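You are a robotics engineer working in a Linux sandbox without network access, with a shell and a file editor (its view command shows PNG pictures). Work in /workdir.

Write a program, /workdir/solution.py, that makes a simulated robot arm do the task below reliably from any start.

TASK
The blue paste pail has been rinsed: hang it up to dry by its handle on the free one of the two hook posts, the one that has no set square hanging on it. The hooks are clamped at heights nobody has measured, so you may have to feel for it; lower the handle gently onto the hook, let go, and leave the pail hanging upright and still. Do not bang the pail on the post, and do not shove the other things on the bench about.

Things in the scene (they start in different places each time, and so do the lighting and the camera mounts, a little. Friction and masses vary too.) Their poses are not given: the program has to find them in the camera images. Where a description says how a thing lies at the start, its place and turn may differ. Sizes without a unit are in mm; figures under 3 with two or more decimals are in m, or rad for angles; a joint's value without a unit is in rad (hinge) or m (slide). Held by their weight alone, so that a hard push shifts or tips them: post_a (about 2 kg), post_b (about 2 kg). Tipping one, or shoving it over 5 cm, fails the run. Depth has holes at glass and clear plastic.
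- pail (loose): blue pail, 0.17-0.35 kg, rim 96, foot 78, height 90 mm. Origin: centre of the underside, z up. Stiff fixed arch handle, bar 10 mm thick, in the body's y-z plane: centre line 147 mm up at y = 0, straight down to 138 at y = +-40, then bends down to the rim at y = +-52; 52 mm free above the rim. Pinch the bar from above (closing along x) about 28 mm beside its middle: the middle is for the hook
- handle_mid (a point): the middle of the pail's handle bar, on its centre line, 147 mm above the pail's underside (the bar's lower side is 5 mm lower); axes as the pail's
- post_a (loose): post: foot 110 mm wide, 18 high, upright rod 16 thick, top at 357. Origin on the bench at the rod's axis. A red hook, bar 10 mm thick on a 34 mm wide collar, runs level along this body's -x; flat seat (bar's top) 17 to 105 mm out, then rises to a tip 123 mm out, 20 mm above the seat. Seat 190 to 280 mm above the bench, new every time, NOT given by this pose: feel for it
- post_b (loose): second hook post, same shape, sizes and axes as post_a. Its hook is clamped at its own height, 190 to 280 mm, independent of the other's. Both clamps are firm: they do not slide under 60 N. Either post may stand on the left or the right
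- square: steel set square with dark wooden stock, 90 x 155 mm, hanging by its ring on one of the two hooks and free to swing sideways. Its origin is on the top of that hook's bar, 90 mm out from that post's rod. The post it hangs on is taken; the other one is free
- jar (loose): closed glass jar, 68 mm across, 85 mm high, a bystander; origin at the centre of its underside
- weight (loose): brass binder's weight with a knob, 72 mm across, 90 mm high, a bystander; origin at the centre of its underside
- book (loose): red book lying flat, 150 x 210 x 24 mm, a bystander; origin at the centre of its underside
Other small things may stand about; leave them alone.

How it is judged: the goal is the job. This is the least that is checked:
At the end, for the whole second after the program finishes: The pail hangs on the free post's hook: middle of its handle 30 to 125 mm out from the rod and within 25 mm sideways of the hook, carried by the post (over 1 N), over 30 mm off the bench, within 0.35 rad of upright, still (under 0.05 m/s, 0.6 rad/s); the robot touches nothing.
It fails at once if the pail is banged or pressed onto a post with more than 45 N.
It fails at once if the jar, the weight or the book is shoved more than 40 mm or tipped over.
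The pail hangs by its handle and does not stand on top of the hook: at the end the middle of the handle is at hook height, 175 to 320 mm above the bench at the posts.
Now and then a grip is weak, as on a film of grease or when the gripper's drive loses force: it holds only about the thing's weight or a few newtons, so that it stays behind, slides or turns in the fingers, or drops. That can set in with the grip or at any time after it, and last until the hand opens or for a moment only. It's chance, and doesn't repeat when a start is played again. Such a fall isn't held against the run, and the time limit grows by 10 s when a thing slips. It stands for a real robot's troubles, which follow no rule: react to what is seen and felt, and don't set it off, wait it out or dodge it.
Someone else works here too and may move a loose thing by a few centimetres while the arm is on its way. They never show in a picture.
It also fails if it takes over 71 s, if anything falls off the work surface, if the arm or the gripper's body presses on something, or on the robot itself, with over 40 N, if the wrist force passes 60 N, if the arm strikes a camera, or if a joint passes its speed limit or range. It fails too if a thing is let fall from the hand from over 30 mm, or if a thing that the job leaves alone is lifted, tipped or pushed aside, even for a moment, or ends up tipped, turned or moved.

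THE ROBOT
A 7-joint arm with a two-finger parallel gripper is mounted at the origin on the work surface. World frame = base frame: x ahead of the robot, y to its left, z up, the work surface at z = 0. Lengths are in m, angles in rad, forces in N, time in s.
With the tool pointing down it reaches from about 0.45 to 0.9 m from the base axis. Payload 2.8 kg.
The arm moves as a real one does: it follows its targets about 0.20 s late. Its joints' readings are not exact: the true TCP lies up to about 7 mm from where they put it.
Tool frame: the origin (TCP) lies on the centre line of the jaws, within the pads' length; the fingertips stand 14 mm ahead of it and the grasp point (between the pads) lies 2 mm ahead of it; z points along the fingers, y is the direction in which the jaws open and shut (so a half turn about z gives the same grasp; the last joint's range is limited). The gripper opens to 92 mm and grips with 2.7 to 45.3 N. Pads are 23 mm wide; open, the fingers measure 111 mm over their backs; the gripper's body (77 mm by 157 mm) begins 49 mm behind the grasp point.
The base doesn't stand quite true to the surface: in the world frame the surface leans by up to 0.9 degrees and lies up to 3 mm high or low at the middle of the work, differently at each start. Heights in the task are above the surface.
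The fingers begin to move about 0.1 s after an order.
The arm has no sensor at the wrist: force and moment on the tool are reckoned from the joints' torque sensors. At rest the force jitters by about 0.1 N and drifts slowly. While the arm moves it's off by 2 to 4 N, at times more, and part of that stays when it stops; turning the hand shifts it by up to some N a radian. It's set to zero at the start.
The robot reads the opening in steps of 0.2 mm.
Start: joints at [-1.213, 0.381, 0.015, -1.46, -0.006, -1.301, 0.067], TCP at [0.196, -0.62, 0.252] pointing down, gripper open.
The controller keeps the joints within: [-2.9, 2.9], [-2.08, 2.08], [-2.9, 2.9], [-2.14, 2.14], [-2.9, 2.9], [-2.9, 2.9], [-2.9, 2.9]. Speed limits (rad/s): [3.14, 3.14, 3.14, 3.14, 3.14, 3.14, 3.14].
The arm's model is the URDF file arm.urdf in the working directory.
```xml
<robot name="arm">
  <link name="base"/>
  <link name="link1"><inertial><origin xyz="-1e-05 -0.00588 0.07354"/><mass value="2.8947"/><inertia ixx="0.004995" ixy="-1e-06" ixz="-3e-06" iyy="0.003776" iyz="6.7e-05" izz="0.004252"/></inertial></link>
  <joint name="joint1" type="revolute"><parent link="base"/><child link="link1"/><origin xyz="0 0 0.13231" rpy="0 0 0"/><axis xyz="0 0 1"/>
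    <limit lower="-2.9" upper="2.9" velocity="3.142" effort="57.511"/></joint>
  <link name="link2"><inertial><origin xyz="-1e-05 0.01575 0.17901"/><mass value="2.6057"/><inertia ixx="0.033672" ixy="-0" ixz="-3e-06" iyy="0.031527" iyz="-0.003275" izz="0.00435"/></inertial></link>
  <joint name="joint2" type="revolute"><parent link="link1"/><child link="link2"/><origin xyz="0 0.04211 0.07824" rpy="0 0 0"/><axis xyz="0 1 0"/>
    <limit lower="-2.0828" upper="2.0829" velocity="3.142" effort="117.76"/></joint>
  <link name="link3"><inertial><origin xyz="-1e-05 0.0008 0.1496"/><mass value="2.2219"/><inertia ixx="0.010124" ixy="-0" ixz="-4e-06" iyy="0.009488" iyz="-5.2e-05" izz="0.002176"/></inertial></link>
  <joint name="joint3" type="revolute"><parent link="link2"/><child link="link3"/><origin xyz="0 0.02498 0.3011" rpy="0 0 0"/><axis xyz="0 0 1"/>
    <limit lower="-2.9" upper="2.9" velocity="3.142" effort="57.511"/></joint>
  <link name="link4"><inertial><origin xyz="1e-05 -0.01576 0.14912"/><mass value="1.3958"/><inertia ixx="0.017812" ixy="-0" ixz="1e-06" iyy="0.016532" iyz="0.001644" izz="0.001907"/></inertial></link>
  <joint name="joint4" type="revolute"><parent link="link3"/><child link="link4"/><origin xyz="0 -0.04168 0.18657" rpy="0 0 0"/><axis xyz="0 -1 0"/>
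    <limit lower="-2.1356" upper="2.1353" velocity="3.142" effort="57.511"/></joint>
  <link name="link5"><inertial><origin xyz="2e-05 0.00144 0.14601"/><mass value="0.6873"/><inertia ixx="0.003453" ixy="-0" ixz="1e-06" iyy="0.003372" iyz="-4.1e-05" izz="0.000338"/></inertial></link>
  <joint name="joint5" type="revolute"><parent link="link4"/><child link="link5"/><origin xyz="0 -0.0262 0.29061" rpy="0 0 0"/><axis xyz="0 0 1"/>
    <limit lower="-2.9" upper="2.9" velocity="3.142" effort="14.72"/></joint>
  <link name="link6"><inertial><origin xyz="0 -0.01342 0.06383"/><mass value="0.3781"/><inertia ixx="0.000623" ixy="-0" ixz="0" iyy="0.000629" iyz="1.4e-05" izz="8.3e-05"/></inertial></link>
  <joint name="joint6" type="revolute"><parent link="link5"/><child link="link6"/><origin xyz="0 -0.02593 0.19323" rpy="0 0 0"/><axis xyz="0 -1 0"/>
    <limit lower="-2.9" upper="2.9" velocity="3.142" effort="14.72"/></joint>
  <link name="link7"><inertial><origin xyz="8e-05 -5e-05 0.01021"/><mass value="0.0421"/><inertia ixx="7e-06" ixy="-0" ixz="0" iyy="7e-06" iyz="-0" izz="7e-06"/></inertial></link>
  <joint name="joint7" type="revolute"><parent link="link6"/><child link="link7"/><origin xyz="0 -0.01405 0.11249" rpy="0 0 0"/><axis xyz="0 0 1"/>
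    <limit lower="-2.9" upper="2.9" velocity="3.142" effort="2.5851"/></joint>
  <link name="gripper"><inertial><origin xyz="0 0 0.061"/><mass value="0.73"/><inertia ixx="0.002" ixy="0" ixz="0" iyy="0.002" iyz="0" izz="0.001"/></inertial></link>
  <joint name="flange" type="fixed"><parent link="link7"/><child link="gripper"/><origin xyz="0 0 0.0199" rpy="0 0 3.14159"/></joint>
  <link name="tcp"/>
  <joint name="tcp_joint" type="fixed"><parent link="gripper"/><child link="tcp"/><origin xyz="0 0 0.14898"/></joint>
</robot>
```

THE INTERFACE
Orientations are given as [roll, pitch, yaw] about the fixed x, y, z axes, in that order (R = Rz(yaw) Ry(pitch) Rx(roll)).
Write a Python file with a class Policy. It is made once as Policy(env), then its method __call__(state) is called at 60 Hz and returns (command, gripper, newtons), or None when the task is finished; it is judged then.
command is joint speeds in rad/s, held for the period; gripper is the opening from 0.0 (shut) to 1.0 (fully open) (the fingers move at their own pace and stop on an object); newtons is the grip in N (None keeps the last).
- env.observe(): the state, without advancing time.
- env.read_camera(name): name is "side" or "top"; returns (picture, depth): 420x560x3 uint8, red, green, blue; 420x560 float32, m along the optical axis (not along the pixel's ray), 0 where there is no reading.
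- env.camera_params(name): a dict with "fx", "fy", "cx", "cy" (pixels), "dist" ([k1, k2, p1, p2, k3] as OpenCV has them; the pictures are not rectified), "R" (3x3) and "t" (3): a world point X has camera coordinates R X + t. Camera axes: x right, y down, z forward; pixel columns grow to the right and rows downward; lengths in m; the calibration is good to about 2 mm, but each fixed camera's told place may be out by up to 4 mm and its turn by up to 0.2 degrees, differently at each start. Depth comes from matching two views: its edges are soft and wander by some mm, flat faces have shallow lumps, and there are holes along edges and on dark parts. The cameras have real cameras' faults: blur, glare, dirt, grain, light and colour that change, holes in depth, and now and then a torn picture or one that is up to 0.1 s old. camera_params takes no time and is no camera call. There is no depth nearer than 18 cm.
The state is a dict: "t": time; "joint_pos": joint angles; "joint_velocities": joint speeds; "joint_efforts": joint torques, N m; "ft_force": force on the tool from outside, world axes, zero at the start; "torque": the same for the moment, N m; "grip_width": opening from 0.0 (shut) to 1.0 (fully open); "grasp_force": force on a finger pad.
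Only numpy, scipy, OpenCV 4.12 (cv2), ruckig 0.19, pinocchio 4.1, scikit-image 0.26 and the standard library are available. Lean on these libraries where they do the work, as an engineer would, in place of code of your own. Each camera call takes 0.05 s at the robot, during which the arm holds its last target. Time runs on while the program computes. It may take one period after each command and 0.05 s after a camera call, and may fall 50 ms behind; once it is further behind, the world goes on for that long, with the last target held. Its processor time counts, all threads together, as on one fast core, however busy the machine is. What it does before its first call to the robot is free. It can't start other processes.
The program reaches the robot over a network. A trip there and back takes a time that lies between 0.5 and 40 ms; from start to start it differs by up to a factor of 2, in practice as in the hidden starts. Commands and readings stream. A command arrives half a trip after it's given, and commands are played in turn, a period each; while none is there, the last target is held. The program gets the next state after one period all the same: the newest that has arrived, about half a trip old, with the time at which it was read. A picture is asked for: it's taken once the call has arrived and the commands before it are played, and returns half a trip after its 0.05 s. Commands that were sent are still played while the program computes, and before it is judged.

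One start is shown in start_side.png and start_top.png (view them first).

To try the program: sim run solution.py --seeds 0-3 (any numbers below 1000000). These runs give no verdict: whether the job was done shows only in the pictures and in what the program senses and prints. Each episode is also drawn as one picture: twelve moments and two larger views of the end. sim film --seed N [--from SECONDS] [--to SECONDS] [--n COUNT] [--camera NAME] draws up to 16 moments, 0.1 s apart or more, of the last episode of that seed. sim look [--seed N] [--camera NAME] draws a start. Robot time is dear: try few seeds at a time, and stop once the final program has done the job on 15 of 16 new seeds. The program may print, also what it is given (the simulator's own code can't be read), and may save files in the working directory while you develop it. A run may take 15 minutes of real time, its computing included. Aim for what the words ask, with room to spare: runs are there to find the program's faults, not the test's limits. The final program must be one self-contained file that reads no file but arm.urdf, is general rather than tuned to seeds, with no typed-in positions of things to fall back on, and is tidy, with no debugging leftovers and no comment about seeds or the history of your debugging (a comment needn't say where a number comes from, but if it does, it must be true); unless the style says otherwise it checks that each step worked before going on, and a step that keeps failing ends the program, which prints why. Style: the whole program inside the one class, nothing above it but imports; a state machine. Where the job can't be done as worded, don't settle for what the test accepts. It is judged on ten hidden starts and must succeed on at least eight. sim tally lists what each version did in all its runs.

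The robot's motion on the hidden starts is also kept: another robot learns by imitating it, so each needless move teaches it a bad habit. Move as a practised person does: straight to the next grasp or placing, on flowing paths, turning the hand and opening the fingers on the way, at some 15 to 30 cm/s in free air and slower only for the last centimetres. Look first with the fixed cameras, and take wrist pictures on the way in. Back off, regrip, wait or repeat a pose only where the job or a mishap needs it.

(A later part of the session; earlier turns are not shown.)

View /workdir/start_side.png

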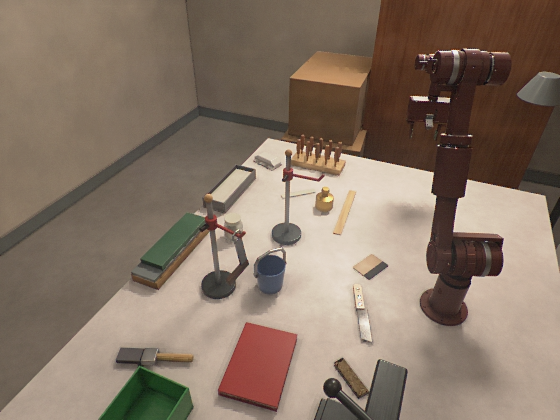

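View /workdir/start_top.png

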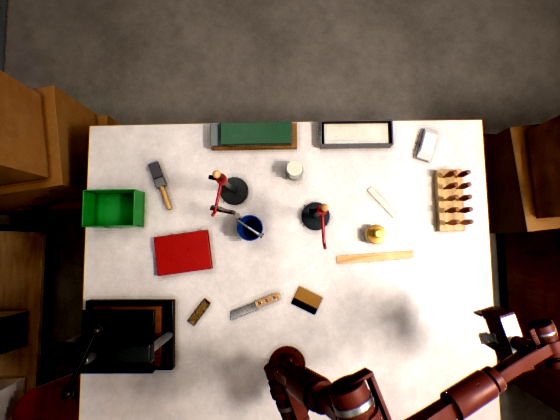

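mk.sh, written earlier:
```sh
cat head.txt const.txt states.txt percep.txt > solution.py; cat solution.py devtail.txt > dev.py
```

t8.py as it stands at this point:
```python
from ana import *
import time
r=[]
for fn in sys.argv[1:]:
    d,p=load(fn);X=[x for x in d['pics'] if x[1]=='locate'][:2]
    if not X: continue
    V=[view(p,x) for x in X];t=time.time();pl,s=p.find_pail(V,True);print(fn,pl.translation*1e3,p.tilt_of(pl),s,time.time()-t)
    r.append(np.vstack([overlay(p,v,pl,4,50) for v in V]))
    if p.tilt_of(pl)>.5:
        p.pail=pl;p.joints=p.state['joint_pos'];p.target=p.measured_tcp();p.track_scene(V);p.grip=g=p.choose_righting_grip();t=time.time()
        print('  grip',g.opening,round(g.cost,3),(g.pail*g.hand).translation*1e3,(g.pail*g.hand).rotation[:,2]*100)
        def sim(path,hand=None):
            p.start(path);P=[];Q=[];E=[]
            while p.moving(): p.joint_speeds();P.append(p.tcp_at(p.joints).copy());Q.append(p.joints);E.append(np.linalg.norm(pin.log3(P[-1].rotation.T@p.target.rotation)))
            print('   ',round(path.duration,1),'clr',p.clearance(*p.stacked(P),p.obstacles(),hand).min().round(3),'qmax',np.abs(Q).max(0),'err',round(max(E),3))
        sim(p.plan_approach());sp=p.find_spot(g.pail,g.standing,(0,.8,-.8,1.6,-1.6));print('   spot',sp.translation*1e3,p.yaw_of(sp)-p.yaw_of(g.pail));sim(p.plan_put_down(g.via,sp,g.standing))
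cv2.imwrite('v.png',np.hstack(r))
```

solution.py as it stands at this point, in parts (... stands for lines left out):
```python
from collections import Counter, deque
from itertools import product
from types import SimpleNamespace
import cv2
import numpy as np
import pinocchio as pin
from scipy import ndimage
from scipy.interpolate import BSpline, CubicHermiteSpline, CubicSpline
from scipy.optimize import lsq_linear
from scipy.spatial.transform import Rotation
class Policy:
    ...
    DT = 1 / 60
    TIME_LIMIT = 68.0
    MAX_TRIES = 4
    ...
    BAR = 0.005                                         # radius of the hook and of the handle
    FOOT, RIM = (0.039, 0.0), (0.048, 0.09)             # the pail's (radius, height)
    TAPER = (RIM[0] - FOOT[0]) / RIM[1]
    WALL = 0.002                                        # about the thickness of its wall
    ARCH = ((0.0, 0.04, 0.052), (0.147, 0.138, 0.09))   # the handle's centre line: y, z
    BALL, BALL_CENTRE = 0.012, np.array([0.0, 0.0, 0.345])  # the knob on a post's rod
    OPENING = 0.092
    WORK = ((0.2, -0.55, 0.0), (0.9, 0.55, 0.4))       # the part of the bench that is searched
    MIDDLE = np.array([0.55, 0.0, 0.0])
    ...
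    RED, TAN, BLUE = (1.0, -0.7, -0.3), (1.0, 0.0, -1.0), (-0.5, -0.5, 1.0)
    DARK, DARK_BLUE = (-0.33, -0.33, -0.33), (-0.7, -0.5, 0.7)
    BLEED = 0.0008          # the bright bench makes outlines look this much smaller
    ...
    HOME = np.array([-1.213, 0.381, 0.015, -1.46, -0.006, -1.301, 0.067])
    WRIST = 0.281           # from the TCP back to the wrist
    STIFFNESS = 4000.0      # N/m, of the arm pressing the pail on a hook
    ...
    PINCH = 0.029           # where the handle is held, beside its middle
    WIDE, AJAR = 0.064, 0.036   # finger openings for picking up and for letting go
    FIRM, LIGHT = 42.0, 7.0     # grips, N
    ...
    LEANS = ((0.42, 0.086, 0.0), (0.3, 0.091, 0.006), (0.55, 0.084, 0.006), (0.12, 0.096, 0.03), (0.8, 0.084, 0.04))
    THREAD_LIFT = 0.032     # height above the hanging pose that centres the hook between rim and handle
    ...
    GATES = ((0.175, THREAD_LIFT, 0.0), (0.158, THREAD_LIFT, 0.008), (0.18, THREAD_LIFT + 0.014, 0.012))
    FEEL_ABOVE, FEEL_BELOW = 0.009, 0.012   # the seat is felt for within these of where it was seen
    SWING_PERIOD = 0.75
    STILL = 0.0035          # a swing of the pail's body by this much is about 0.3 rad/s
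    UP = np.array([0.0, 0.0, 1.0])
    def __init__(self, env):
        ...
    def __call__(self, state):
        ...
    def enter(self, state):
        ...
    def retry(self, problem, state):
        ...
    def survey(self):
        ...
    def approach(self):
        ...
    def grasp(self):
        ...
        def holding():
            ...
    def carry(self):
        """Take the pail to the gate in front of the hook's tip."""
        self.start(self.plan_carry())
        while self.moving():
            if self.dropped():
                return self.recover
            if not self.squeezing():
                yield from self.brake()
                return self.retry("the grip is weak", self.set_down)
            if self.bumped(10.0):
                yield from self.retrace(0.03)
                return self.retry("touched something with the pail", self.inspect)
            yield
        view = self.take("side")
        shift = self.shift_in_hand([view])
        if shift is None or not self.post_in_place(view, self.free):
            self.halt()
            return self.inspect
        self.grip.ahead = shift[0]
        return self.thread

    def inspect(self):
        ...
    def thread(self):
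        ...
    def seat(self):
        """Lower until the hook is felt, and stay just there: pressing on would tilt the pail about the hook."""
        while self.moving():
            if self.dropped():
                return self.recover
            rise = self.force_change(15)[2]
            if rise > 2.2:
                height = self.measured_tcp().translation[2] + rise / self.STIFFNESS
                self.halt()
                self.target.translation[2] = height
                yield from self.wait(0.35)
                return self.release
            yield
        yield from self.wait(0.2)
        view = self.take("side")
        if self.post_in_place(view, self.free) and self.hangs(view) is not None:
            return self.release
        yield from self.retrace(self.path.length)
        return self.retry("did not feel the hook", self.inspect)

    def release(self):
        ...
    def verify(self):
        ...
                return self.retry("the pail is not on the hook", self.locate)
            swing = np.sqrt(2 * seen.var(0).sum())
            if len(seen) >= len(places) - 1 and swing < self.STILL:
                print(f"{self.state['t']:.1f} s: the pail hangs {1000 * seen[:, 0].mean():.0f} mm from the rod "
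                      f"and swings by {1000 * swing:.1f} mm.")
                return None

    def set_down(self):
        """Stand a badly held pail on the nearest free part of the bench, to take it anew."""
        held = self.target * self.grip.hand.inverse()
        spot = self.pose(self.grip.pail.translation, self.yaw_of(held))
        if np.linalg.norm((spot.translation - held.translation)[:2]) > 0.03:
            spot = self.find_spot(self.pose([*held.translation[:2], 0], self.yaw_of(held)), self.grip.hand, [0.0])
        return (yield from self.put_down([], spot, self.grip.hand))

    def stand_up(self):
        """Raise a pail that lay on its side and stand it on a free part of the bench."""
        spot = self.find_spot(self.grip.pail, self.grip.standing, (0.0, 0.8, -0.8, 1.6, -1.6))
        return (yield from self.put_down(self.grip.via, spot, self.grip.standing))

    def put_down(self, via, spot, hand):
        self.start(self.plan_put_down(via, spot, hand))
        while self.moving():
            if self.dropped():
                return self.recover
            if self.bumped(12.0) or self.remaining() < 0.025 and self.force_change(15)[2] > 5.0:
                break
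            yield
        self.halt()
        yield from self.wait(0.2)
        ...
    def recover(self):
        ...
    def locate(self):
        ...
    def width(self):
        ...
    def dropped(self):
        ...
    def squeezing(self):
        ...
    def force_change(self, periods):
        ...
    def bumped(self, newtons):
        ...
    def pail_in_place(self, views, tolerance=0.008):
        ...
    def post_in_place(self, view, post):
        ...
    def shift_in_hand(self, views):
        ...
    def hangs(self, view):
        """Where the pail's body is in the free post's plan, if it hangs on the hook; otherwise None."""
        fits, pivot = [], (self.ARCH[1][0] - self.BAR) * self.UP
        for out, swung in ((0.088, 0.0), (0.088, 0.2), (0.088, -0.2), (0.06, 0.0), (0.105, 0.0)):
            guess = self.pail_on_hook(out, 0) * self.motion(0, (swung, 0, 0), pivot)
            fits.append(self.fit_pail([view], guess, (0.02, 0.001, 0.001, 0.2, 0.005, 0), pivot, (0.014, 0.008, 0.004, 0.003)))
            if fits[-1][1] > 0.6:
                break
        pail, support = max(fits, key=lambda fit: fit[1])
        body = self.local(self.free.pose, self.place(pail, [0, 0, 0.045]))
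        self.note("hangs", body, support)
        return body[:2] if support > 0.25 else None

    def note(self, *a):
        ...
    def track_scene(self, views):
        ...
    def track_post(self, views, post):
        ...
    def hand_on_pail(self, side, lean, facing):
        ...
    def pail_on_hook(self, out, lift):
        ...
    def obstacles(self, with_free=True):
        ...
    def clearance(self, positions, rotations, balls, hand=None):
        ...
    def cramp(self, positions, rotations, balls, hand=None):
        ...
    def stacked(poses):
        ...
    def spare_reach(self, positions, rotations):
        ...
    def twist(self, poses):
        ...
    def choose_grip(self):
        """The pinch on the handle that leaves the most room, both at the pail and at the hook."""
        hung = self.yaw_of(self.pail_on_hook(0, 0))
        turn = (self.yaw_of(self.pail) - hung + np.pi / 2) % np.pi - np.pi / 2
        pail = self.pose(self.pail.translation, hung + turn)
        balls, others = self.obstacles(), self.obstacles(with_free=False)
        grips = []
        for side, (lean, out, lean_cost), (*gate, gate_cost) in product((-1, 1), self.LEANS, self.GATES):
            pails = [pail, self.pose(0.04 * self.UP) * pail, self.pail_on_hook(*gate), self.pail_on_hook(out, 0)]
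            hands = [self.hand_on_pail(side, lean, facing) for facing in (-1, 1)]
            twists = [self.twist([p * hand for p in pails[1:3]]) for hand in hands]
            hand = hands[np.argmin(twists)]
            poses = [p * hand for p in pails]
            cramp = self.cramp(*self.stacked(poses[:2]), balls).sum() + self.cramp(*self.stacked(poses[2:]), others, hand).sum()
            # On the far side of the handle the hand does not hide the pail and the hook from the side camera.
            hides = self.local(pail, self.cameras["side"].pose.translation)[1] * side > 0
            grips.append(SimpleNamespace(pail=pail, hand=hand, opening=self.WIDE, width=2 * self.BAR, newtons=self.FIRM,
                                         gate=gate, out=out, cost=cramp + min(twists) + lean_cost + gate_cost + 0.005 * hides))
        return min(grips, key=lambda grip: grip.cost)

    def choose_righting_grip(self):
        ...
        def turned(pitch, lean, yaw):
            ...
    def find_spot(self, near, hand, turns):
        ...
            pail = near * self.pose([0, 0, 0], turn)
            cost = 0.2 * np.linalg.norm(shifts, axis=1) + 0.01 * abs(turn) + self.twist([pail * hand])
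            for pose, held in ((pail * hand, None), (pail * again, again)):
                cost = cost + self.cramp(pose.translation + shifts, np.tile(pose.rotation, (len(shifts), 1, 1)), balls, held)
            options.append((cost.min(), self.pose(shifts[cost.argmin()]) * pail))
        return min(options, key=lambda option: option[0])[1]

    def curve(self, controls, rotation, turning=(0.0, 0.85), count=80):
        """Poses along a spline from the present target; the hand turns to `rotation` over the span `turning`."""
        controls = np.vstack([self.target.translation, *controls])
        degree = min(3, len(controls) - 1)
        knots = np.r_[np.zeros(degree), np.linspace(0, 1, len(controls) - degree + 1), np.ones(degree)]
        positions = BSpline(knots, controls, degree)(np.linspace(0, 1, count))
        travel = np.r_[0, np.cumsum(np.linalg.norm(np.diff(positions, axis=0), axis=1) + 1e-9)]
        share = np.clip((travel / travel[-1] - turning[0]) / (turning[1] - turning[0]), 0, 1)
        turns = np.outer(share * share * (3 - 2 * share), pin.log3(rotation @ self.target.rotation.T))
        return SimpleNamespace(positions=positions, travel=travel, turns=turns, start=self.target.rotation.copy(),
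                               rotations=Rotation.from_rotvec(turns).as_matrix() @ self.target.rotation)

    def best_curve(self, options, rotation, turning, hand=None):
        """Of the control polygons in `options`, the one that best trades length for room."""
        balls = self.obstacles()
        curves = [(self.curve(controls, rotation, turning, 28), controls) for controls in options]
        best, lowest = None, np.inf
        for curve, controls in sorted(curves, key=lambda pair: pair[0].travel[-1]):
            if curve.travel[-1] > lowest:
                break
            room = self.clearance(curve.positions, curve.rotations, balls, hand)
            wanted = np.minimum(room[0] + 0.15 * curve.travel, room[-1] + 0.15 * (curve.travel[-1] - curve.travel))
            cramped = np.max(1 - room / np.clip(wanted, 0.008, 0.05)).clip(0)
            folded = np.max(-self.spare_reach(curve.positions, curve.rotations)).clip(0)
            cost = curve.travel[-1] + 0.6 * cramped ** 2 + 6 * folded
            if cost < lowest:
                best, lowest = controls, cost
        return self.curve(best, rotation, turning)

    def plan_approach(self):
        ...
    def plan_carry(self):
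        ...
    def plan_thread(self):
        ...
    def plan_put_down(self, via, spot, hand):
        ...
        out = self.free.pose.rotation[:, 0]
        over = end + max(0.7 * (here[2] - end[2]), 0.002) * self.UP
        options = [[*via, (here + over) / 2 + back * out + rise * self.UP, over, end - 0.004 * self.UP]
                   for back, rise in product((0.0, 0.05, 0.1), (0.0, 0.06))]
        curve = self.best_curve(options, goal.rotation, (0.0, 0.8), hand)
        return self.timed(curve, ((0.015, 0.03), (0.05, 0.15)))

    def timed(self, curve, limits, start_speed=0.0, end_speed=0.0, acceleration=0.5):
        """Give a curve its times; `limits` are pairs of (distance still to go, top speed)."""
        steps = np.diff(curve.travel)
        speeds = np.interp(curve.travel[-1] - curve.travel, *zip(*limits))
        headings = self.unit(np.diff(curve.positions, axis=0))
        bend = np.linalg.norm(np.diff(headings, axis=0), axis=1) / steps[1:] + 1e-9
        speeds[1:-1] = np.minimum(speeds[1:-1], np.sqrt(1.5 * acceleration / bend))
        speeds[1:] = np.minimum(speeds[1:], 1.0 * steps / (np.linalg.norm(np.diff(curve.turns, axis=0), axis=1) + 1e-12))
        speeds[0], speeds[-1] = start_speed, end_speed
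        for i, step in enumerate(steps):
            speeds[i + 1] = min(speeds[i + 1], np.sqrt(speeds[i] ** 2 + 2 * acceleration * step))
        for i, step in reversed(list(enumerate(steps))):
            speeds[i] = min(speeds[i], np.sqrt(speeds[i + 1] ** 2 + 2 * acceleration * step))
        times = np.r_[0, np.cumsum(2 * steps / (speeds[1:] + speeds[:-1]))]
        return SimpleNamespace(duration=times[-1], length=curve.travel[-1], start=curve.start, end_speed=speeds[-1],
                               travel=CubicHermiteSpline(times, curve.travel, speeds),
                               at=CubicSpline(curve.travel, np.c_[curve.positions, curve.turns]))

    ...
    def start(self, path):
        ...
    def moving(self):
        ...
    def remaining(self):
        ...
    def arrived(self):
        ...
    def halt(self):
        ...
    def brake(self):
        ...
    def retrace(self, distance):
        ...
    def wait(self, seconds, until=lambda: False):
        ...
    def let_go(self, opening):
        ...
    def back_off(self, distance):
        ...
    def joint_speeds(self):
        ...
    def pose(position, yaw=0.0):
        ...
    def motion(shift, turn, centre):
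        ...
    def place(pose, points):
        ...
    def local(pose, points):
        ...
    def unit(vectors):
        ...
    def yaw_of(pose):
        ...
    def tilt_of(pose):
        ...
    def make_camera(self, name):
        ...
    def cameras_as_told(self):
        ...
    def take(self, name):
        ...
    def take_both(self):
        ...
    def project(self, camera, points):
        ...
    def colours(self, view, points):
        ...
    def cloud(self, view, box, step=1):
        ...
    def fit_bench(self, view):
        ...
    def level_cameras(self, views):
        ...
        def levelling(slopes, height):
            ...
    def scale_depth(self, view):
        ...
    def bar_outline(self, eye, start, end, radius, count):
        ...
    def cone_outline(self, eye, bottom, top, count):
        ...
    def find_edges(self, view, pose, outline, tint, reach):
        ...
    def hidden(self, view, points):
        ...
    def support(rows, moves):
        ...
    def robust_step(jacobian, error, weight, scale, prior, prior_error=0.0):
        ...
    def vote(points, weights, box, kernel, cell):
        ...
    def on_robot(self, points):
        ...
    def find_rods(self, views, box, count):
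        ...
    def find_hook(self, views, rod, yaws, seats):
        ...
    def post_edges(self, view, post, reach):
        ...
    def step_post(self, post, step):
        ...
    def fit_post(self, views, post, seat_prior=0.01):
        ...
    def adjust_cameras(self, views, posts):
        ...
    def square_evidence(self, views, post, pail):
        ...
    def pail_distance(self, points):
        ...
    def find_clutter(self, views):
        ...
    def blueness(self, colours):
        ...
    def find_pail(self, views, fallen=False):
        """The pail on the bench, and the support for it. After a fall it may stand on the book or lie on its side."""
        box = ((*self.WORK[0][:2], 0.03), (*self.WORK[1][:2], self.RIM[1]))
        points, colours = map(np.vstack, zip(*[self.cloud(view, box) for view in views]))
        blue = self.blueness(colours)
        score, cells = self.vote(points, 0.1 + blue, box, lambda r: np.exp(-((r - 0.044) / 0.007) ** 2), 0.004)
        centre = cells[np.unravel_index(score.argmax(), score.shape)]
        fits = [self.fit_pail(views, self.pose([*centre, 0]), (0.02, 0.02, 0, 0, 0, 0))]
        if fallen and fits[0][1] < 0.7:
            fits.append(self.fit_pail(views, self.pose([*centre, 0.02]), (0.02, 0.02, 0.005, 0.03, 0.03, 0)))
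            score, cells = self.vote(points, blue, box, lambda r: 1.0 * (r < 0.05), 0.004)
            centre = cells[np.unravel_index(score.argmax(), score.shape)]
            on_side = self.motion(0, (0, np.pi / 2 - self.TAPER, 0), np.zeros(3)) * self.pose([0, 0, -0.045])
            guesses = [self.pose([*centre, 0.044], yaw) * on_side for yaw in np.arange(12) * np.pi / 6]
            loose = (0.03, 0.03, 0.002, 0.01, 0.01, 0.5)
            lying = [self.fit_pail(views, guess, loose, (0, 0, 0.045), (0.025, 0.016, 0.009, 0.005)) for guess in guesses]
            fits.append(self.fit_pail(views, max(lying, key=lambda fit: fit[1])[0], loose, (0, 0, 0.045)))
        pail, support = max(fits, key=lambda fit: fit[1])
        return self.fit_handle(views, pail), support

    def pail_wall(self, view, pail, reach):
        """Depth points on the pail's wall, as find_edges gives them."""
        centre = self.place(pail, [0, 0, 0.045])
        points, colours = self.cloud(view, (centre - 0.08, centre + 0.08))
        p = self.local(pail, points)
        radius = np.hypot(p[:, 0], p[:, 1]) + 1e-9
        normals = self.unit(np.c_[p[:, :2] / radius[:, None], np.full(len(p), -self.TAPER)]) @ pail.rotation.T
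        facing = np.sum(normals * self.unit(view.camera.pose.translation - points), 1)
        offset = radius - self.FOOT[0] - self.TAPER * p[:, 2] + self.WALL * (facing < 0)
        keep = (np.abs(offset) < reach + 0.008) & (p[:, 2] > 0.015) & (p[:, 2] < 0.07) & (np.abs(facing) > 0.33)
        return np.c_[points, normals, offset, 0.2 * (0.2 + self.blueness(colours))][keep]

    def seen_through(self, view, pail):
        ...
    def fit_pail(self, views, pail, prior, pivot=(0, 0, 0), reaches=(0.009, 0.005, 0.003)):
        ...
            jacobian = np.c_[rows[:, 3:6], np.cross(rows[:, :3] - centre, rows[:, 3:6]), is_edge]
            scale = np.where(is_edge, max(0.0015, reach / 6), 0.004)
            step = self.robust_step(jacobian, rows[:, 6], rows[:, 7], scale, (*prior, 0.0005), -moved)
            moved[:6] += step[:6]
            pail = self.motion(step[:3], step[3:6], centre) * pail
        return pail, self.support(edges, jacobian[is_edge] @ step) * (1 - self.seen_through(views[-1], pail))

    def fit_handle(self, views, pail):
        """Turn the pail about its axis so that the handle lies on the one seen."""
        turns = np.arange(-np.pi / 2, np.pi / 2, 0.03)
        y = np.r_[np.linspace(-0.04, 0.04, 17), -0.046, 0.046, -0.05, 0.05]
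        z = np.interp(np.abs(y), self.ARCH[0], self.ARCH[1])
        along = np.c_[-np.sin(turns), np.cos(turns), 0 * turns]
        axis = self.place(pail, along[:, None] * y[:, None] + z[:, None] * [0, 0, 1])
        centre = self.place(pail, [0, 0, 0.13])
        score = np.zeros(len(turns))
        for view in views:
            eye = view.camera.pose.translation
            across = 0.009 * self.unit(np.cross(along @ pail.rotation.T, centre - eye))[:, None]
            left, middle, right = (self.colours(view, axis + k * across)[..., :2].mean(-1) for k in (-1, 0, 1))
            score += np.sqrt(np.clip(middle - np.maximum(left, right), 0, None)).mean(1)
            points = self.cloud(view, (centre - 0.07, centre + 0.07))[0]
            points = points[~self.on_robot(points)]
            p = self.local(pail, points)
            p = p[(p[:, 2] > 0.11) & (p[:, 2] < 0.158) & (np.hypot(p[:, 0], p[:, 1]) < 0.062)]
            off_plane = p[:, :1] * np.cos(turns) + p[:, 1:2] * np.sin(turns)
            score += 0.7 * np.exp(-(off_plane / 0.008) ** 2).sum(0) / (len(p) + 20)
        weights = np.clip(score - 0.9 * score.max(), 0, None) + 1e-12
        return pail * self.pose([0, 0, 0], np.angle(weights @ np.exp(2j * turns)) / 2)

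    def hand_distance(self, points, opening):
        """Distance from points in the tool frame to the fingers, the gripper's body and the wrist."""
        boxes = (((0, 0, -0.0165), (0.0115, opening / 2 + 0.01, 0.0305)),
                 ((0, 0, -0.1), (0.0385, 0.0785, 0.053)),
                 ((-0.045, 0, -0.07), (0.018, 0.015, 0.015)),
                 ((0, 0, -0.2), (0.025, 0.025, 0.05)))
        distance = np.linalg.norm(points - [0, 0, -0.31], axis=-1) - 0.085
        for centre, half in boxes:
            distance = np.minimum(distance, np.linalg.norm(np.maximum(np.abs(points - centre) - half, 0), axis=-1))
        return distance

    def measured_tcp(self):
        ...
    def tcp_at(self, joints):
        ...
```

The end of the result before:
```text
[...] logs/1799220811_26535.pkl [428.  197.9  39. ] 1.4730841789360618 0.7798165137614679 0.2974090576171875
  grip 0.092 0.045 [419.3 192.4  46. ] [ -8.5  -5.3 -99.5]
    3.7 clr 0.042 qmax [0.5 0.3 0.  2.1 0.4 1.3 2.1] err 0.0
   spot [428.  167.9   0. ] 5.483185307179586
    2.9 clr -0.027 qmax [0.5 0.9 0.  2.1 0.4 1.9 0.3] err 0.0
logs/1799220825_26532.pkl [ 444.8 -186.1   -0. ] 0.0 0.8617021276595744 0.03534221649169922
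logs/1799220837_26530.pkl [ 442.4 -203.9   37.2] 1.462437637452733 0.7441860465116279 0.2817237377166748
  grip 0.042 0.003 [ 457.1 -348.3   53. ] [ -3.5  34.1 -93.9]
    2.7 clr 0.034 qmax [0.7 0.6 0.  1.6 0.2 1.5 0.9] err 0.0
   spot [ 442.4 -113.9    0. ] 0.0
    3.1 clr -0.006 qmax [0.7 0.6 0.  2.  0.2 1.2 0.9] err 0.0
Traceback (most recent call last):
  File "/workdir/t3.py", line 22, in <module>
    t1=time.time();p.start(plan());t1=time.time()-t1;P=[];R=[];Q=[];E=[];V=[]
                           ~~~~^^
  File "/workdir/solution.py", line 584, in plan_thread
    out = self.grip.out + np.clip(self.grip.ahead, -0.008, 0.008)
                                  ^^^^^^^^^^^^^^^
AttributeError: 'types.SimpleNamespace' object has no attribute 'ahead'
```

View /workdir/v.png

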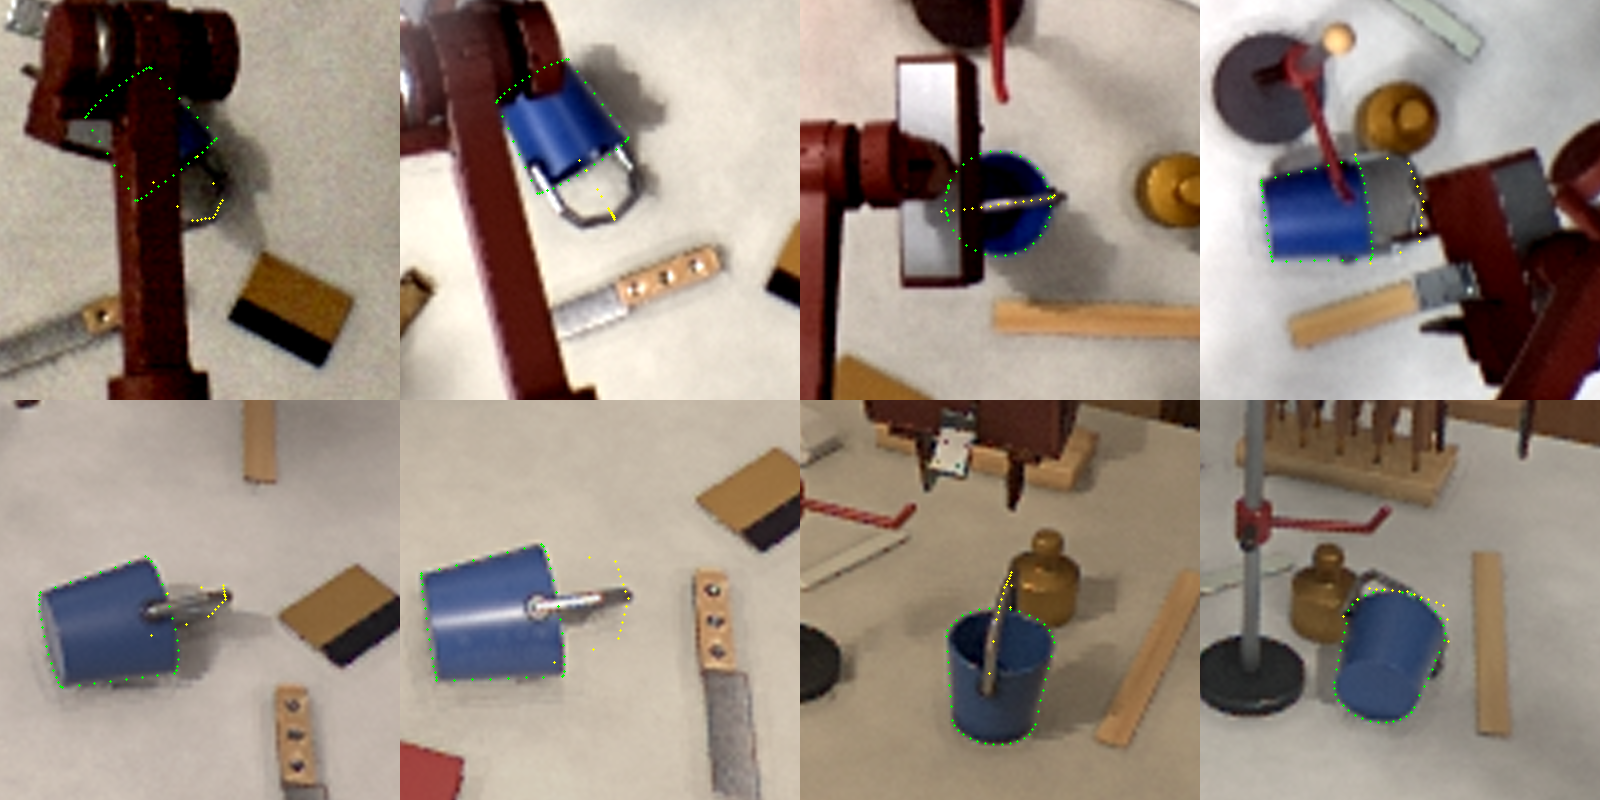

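```bash
cd /workdir; python - <<'E'
s=open('percep.txt').read()
def sub(name,new,nxt):
    global s
    a=s.index('    def '+name+'(');b=s.index(nxt,a);s=s[:a]+new+s[b:]
sub('fit_handle','''    def fit_handle(self, views, pail):
        """Turn the pail about its axis so that its handle lies on a thin line in the pictures and on the depth points."""
        turns = np.arange(-np.pi / 2, np.pi / 2, 0.03)
        y = np.r_[-0.05, -0.047, -0.044, np.linspace(-0.04, 0.04, 17), 0.044, 0.047, 0.05]
        along = np.c_[-np.sin(turns), np.cos(turns), 0 * turns]
        bar = self.place(pail, along[:, None] * y[:, None] + np.interp(np.abs(y), *self.ARCH)[:, None] * self.UP)
        centre = self.place(pail, [0, 0, 0.13])
        score = np.zeros(len(turns))
        for view in views:
            across = 0.009 * self.unit(np.cross(np.gradient(bar, axis=1), centre - view.camera.pose.translation))
            left, middle, right = (self.colours(view, bar + k * across)[..., :2].mean(-1) for k in (-1, 0, 1))
            score += np.sqrt(np.abs(middle - np.median([left, middle, right], 0))).mean(1)
            points = self.cloud(view, (centre - 0.07, centre + 0.07))[0]
            p = self.local(pail, points[~self.on_robot(points) & (points[:, 2] > 0.025)])
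            p = p[(p[:, 2] > 0.11) & (p[:, 2] < 0.158) & (np.hypot(p[:, 0], p[:, 1]) < 0.062)]
            off_plane = p[:, :1] * np.cos(turns) + p[:, 1:2] * np.sin(turns)
            score += 0.7 * np.exp(-(off_plane / 0.008) ** 2).sum(0) / (len(p) + 20)
        turns -= turns[score.argmax()]
        weights = np.clip(score - 0.9 * score.max(), 1e-12, None) * (np.cos(2 * turns) > 0.5)
        return pail * self.pose([0, 0, 0], turns[0] * -1 - np.pi / 2 + np.angle(weights @ np.exp(2j * turns)) / 2)

'''.replace('''        turns -= turns[score.argmax()]
        weights = np.clip(score - 0.9 * score.max(), 1e-12, None) * (np.cos(2 * turns) > 0.5)
        return pail * self.pose([0, 0, 0], turns[0] * -1 - np.pi / 2 + np.angle(weights @ np.exp(2j * turns)) / 2)
''','''        weights = np.clip(score - 0.9 * score.max(), 1e-12, None) * (np.cos(2 * (turns - turns[score.argmax()])) > 0.5)
        return pail * self.pose([0, 0, 0], np.angle(weights @ np.exp(2j * turns)) / 2)
'''),'    def hand_distance')
open('percep.txt','w').write(s)
s=open('states.txt').read()
s=s.replace("gate=gate, out=out, cost=cramp + min(twists) + lean_cost + gate_cost + 0.005 * hides))","gate=gate, out=out, ahead=0.0,\n                                         cost=cramp + min(twists) + lean_cost + gate_cost + 0.005 * hides))")
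sub('set_down','''    def set_down(self):
        """Stand a badly held pail on the nearest free part of the bench, to take it anew."""
        held = self.target * self.grip.hand.inverse()
        spots = [(self.pose(self.grip.pail.translation, self.yaw_of(held)), 0.0)]
        if np.linalg.norm((self.grip.pail.translation - held.translation)[:2]) > 0.03:
            spots = [self.find_spot(self.pose([*held.translation[:2], 0], self.yaw_of(held)), self.grip.hand)]
        self.start(self.plan_put_down([], spots, self.grip.hand))
        return (yield from self.put_down())

    def stand_up(self):
        """Raise a pail that lay on its side and stand it on a free part of the bench."""
        spots = [self.find_spot(self.grip.pail * self.pose([0, 0, 0], turn), self.grip.standing) for turn in (0, 0.8, -0.8, 1.6, -1.6)]
        self.start(self.plan_put_down(self.grip.via, spots, self.grip.standing))
        return (yield from self.put_down())

    def put_down(self):
        """Follow the path down until the bench takes the pail's weight, and let go."""
''','        while self.moving():\n            if self.dropped():\n                return self.recover\n            if self.bumped(12')
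sub('find_spot','''    def find_spot(self, near, hand):
        """A pose for the standing pail close to `near`, with room for `hand` and for the next grasp; and its cost."""
        steps = np.arange(-0.15, 0.151, 0.03)
        shifts = np.array([(x, y, 0) for x in steps for y in steps])
        balls, again = self.obstacles(), self.hand_on_pail(0, 0, 1)
        cost = 0.2 * np.linalg.norm(shifts, axis=1) + self.twist([near * hand])
        for pose, held in ((near * hand, None), (near * again, again)):
            cost += self.cramp(pose.translation + shifts, np.tile(pose.rotation, (len(shifts), 1, 1)), balls, held)
        return self.pose(shifts[cost.argmin()]) * near, cost.min()

''','    def curve(')
sub('plan_put_down','''    def plan_put_down(self, via, spots, hand):
        """Through the points `via` and down onto the best of `spots`, which are pairs of (pail's pose, cost)."""
        here, out = via[-1] if len(via) else self.target.translation, self.free.pose.rotation[:, 0]
        curves = []
        for spot, cost in spots:
            goal = spot * hand
            over = goal.translation + max(0.7 * (here[2] - goal.translation[2]), 0.002) * self.UP
            options = [[*via, (here + over) / 2 + back * out + rise * self.UP, over, goal.translation - 0.004 * self.UP]
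                       for back, rise in product((0.0, 0.05, 0.1), (0.0, 0.06))]
            curves.append(self.best_curve(options, goal.rotation, (0.1, 0.85), hand))
            curves[-1].cost += 4 * cost
        return self.timed(min(curves, key=lambda curve: curve.cost), ((0.015, 0.03), (0.05, 0.15)))

''','    def timed(')
s=s.replace('''        return self.curve(best, rotation, turning)
''','''        curve = self.curve(best, rotation, turning)
        curve.cost = lowest
        return curve
''')
open('states.txt','w').write(s)
E
sh mk.sh; sed -i "s/sp=p.find_spot.*/sp=[p.find_spot(g.pail*p.pose([0,0,0],t),g.standing) for t in (0,.8,-.8,1.6,-1.6)];sim(p.plan_put_down(g.via,sp,g.standing));print(p.target.translation*1e3,p.target.rotation[:,2])/" t8.py; python t8.py logs/*; cat > t9.py <<'E'
exec(open('t3.py').read().split("T=[]")[0])
ref=[21,-9,12,4,45,47,-13,16,8,28,34,-36,-12,23,-5,-40,46,54,33,25,-24,-32,14,-6];o=[]
for i,f in enumerate(fs):
    d=pickle.load(open(f,'rb'));p=Policy(Env(d));p.state=d['state'];p.joints=p.state['joint_pos'].copy()
    for _ in p.survey():pass
    p.env.k=1;V=p.take_both();a,s=p.find_pail(V[1:],True);b,s2=p.find_pail(V,True)
    o.append([np.degrees(p.yaw_of(x))-ref[i] for x in (p.pail,a,b)]+[s*100,s2*100,np.linalg.norm(a.translation-p.pail.translation)*1e3,np.linalg.norm(b.translation-p.pail.translation)*1e3])
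print(np.array(o).T.round())
E
python t9.py
```

View /workdir/v.png

```text
logs/1799220810_26533.pkl [452.3  92.   37.4] 1.479640300901148 0.8095238095238095 0.26097655296325684
  grip 0.042 0.02 [339.1   0.8  50.7] [-40.4  50.2 -76.5]
    2.5 clr 0.049 qmax [0.2 0.4 0.  2.1 0.5 1.5 1.8] err 0.0
    2.5 clr 0.049 qmax [0.3 0.4 0.  2.1 0.4 1.3 1.2] err 0.0
[452.3  92.  143. ] [-0.  0. -1.]
logs/1799220811_26535.pkl [428.  197.9  39. ] 1.4730841789360618 0.7798165137614679 0.31484508514404297
  grip 0.092 0.045 [419.3 192.4  46. ] [ -8.5  -5.3 -99.5]
    3.7 clr 0.042 qmax [0.5 0.3 0.  2.1 0.4 1.3 2.1] err 0.0
    3.3 clr 0.027 qmax [1.1 0.7 0.3 2.1 1.2 1.3 0.5] err 0.001
[518.  107.9  23. ] [ 0.5 -0.8 -0.4]
logs/1799220825_26532.pkl [ 444.8 -186.1   -0. ] 0.0 0.8617021276595744 0.034966230392456055
logs/1799220837_26530.pkl [ 442.4 -203.9   37.2] 1.462437637452733 0.7441860465116279 0.2676718235015869
  grip 0.042 0.003 [ 457.1 -348.3   53. ] [ -3.5  34.1 -93.9]
    2.7 clr 0.034 qmax [0.7 0.6 0.  1.6 0.2 1.5 0.9] err 0.0
    3.3 clr -0.006 qmax [0.7 0.6 0.  2.  0.2 1.3 0.9] err 0.0
[ 412.4 -173.9  143. ] [ 0. -0. -1.]
[[  -0.    0.   -0.    0.   -1.   -1.   -0.    0.   -1.    0.    0.   -0.    1.    0.   -0.   -1.    2.   -0.    0.   -0.   -1.    0.    0.    0.]
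 [   0.   -1.   -1.   -0.   -1.   -0.   -2.    1.    1.    0.    2.  -15. -153.    1.   -5.   -5.    4.  -44.   -1.    1.   -3.   -2.   -0.   -1.]
 [  -0.    1.   -0.   -0.   -1.   -1.   -0.    0.   -1.    1.    1.   -1.    0.   -0.   -1.   -1.    2.    1.   -0.   -0.    0.    1.    1.   -0.]
 [  82.   83.   97.   83.   89.   83.   80.  100.   83.   88.   95.   73.   82.   95.   73.   67.   79.   59.   95.   79.   78.   83.   77.   83.]
 [  83.   84.   85.   86.   87.   84.   85.   96.   70.   83.   93.   70.   74.   95.   80.   77.   75.   57.   93.   84.   82.   90.   80.   74.]
 [   2.    0.    0.    1.    0.    0.    0.    0.    1.    1.    0.    1.   60.    0.    0.    1.    1.   63.    0.    0.    1.    1.    0.    0.]
 [   0.    1.    0.    0.    0.    0.    0.    0.    0.    0.    0.    1.    0.    0.    0.    0.    0.    0.    0.    0.    0.    0.    0.    0.]]
```

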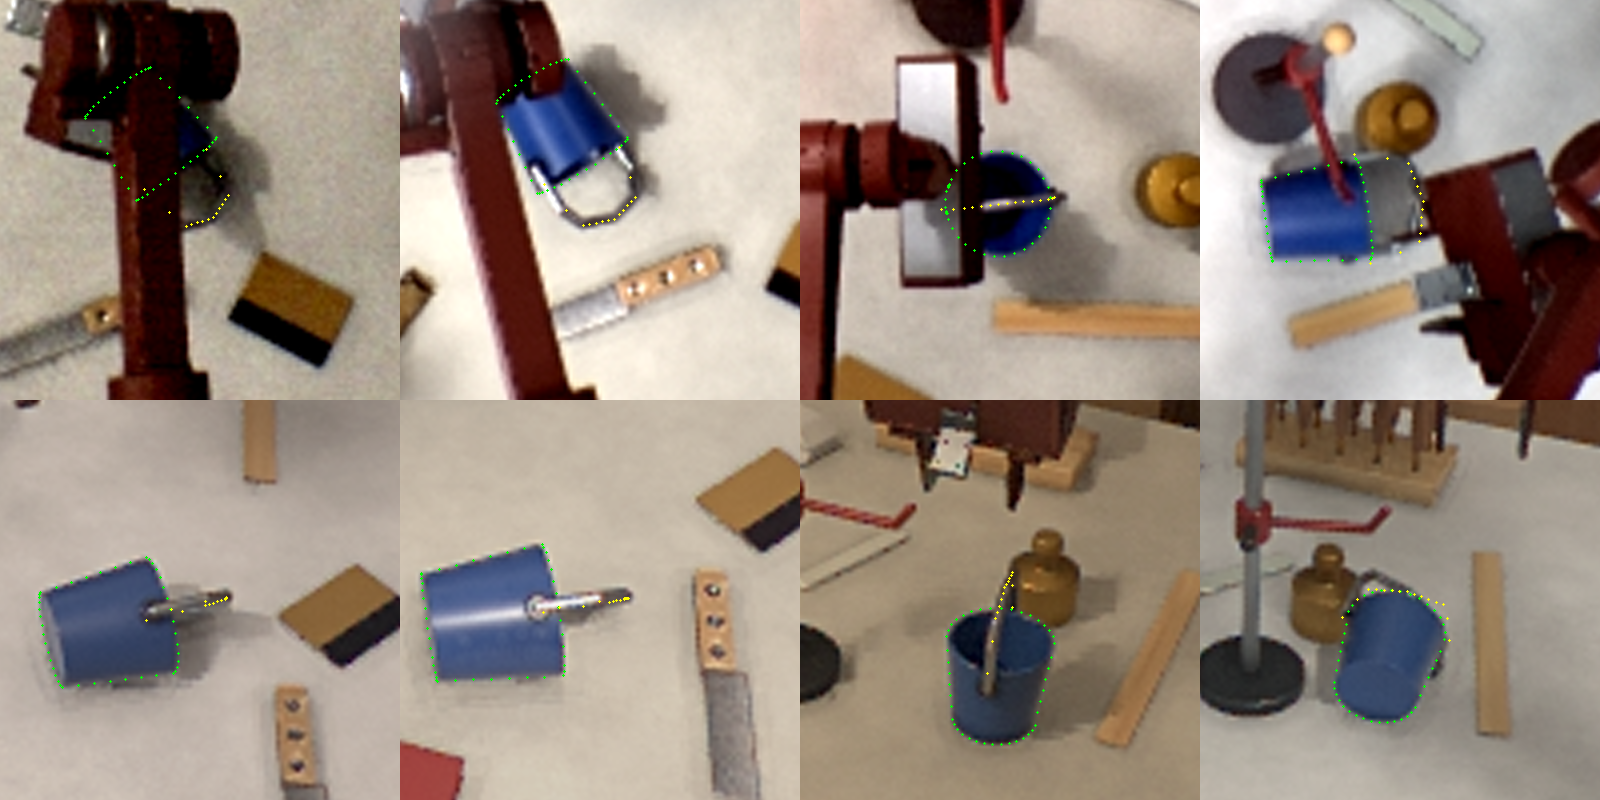

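```bash
cd /workdir; python - <<'E'
s=open('percep.txt').read()
s=s.replace('''        pail, support = max(fits, key=lambda fit: fit[1])
        return self.fit_handle''','''        pail, support = max(fits, key=lambda fit: fit[1] * self.explained(fit[0], points[blue > 0.5]) ** 2)
        return self.fit_handle''')
s=s.replace('''    def pail_wall(''','''    def explained(self, pail, points):
        """The share of the points near the pail that lie on its wall or its bottom."""
        p = self.local(pail, points[np.linalg.norm(points - self.place(pail, [0, 0, 0.045]), axis=1) < 0.1])
        off_wall = np.hypot(p[:, 0], p[:, 1]) - self.FOOT[0] - self.TAPER * p[:, 2]
        on_pail = (np.minimum(np.abs(off_wall), np.abs(p[:, 2])) < 0.005) & (self.pail_distance(p) < 0.005)
        return on_pail.sum() / (len(p) + 1)

    def pail_wall(''')
open('percep.txt','w').write(s)
s=open('states.txt').read()
s=s.replace("[[*via, (here + over) / 2 + back * out + rise * self.UP, over, goal.translation - 0.004 * self.UP]\n","[[*(point + 0.7 * back * out for point in via), (here + over) / 2 + back * out + rise * self.UP,\n                        over, goal.translation - 0.004 * self.UP]\n")
open('states.txt','w').write(s)
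E
sh mk.sh; python t9.py; python t8.py logs/*; mv logs/* old/; cat dev.py drop.txt > dev_drop.py; sim run dev_drop.py --seeds 0-2,5 | grep -v drawn
```

```text
[[ -0.   0.  -0.   0.  -1.  -1.  -0.   0.  -1.   0.   0.  -0.   1.   0.  -0.  -1.   2.  -0.   0.  -0.  -1.   0.   0.   0.]
 [  0.  -1.  -1.  -0.  -1.  -0.  -2.   1.   1.   0.   2. -15.  -2.   1.  -5.  -5.   4.   7.  -1.   1.  -3.  -2.  -0.  -1.]
 [ -0.   1.  -0.  -0.  -1.  -1.  -0.   0.  -1.   1.   1.  -1.   0.  -0.  -1.  -1.   2.   1.  -0.  -0.   0.   1.   1.  -0.]
 [ 82.  83.  97.  83.  89.  83.  80. 100.  83.  88.  95.  73.  67.  95.  73.  67.  79.  38.  95.  79.  78.  83.  77.  83.]
 [ 83.  84.  85.  86.  87.  84.  85.  96.  70.  83.  93.  70.  74.  95.  80.  77.  75.  57.  93.  84.  82.  90.  80.  74.]
 [  2.   0.   0.   1.   0.   0.   0.   0.   1.   1.   0.   1.   1.   0.   0.   1.   1.   0.   0.   0.   1.   1.   0.   0.]
 [  0.   1.   0.   0.   0.   0.   0.   0.   0.   0.   0.   1.   0.   0.   0.   0.   0.   0.   0.   0.   0.   0.   0.   0.]]
logs/1799220810_26533.pkl [452.3  92.   37.4] 1.479640300901148 0.8095238095238095 0.23669838905334473
  grip 0.042 0.02 [339.1   0.8  50.7] [-40.4  50.2 -76.5]
    2.5 clr 0.049 qmax [0.2 0.4 0.  2.1 0.5 1.5 1.8] err 0.0
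    2.5 clr 0.049 qmax [0.3 0.4 0.  2.1 0.4 1.3 1.2] err 0.0
[452.3  92.  143. ] [-0.  0. -1.]
logs/1799220811_26535.pkl [428.  197.9  39. ] 1.4730841789360618 0.7798165137614679 0.2866342067718506
  grip 0.092 0.045 [419.3 192.4  46. ] [ -8.5  -5.3 -99.5]
    3.7 clr 0.042 qmax [0.5 0.3 0.  2.1 0.4 1.3 2.1] err 0.0
    3.3 clr 0.027 qmax [1.  0.7 0.3 2.1 1.2 1.3 0.5] err 0.001
[518.  107.9  23. ] [ 0.5 -0.8 -0.4]
logs/1799220825_26532.pkl [ 444.8 -186.1   -0. ] 0.0 0.8617021276595744 0.033960580825805664
logs/1799220837_26530.pkl [ 442.4 -203.9   37.2] 1.462437637452733 0.7441860465116279 0.31099700927734375
  grip 0.042 0.003 [ 457.1 -348.3   53. ] [ -3.5  34.1 -93.9]
    2.7 clr 0.034 qmax [0.7 0.6 0.  1.6 0.2 1.5 0.9] err 0.0
    3.6 clr 0.024 qmax [0.7 0.6 0.  2.  0.2 1.3 1.2] err 0.0
[ 442.4 -113.9  143. ] [ 0. -0. -1.]
seed 0: ran (24.19 s, 1.29 s of it while the program computed)
  peaks (forces smoothed over 0.04 s; joint_speed as a share of its limit): {'wrist_N': 4.56, 'joint_speed': 0.4}
  printed:
    inject 5.7833 carry bottom [0.48  0.193 0.1  ]
        7.5 hangs [ 66.   -2.  177.5] 0.0
    7.5 s: the pail slipped out of the fingers
    17.2 s: the pail was put down to be taken anew
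    18.5 s: cannot see the pail at rest on the bench
    19.9 s: cannot see the pail at rest on the bench
    21.2 s: cannot see the pail at rest on the bench
    Giving up: cannot see the pail at rest on the bench, 4 times.
    logs/1799221175_1066.pkl [(0.02, 'approach'), (4.37, 'grasp'), (4.73, 'carry'), (6.17, 'recover'), (7.5, 'locate'), (7.89, 'approach'), (11.72, 'grasp'), (11.9, 'stand_up'), (17.19, 'locate'), (18.54, 'locate'), (19.88, 'locate'), (21.23, 'locate'), (22.56, 'END')]
seed 1: ran (22.3 s, 0.86 s of it while the program computed)
  peaks (forces smoothed over 0.04 s; joint_speed as a share of its limit): {'wrist_N': 20.56, 'joint_speed': 0.46}
  printed:
    inject 5.825 carry bottom [ 0.411 -0.131  0.088]
        7.5417 hangs [83.1 19.9 96.3] 0.06
    7.5 s: the pail slipped out of the fingers
    8.9 s: cannot see the pail at rest on the bench
    15.9 s: the pail was put down to be taken anew
    18.6 s: touched something with the pail
        18.95 hand [ 0.5 -1.2 -1.6  2. ] 0.89
    18.9 s: the pail is not in front of the hook
    18.9 s: touched something with the pail
        19.4333 hand [ 0.4 -1.2 -1.6  2. ] 0.87
    19.4 s: the pail is not in front of the hook
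    20.2 s: touched something with the pail
        20.5333 hand [ 0.4 -1.  -1.2  1.6] 0.91
    20.5 s: the pail is not in front of the hook
    Giving up: touched something with the pail, 4 times.
    logs/1799221176_1064.pkl [(0.02, 'approach'), (4.15, 'grasp'), (4.51, 'carry'), (6.21, 'recover'), (7.54, 'locate'), (8.93, 'locate'), (9.22, 'approach'), (12.07, 'grasp'), (12.33, 'stand_up'), (15.95, 'locate'), (16.08, 'approach'), (17.57, 'grasp'), (17.93, 'carry'), (18.65, 'inspect'), (18.95, 'carry'), (18.95, 'inspect'), (19.43, 'carry'), (20.23, 'inspect'), (20.53, 'carry'), (20.53, 'END')]
seed 2: ran (23.89 s, 0.62 s of it while the program computed)
  peaks (forces smoothed over 0.04 s; joint_speed as a share of its limit): {'wrist_N': 12.75, 'joint_speed': 0.43}
  printed:
    inject 5.3917 carry bottom [0.484 0.076 0.09 ]
        7.1083 hangs [ 51.9   0.9 151.3] 0.07
    7.1 s: the pail slipped out of the fingers
    14.0 s: the pail was put down to be taken anew
        17.9667 hand [ 2.5  2.7 -1.4  3.1] 0.93
    22.3 s: the pail hangs 83 mm from the rod and swings by 1.8 mm.
    logs/1799221178_1067.pkl [(0.02, 'approach'), (3.84, 'grasp'), (4.21, 'carry'), (5.78, 'recover'), (7.11, 'locate'), (7.47, 'approach'), (10.28, 'grasp'), (10.54, 'stand_up'), (13.97, 'locate'), (14.12, 'approach'), (15.79, 'grasp'), (16.15, 'carry'), (17.97, 'thread'), (19.47, 'seat'), (20.62, 'release'), (21.57, 'verify'), (22.32, 'END')]
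seed 5: ran (36.14 s, 0.88 s of it while the program computed)
  peaks (forces smoothed over 0.04 s; joint_speed as a share of its limit): {'wrist_N': 11.1, 'joint_speed': 0.43}
  printed:
    inject 5.2583 carry bottom [ 0.402 -0.15   0.114]
        6.975 hangs [ 54.  -15.8 184.9] 0.02
    7.0 s: the pail slipped out of the fingers
    11.6 s: touched something on the way to the pail
    15.7 s: missed the pail
    21.9 s: the pail was put down to be taken anew
    24.3 s: the grip is weak
        25.6833 hangs [ 53.1 -14.6 184.7] 0.02
    25.7 s: the pail slipped out of the fingers
        29.9417 hand [-5.2 -2.4 -1.   1.5] 0.97
    34.5 s: the pail hangs 93 mm from the rod and swings by 1.4 mm.
    logs/1799221227_1063.pkl [(0.02, 'approach'), (3.82, 'grasp'), (4.17, 'carry'), (5.64, 'recover'), (6.97, 'locate'), (7.36, 'approach'), (11.6, 'locate'), (11.89, 'approach'), (13.85, 'grasp'), (15.66, 'locate'), (15.95, 'approach'), (17.91, 'grasp'), (18.47, 'stand_up'), (21.85, 'locate'), (21.99, 'approach'), (23.49, 'grasp'), (23.85, 'carry'), (24.3, 'set_down'), (24.35, 'recover'), (25.68, 'locate'), (25.88, 'approach'), (27.3, 'grasp'), (27.66, 'carry'), (29.94, 'thread'), (31.43, 'seat'), (32.81, 'release'), (33.76, 'verify'), (34.53, 'END')]
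4 run
```

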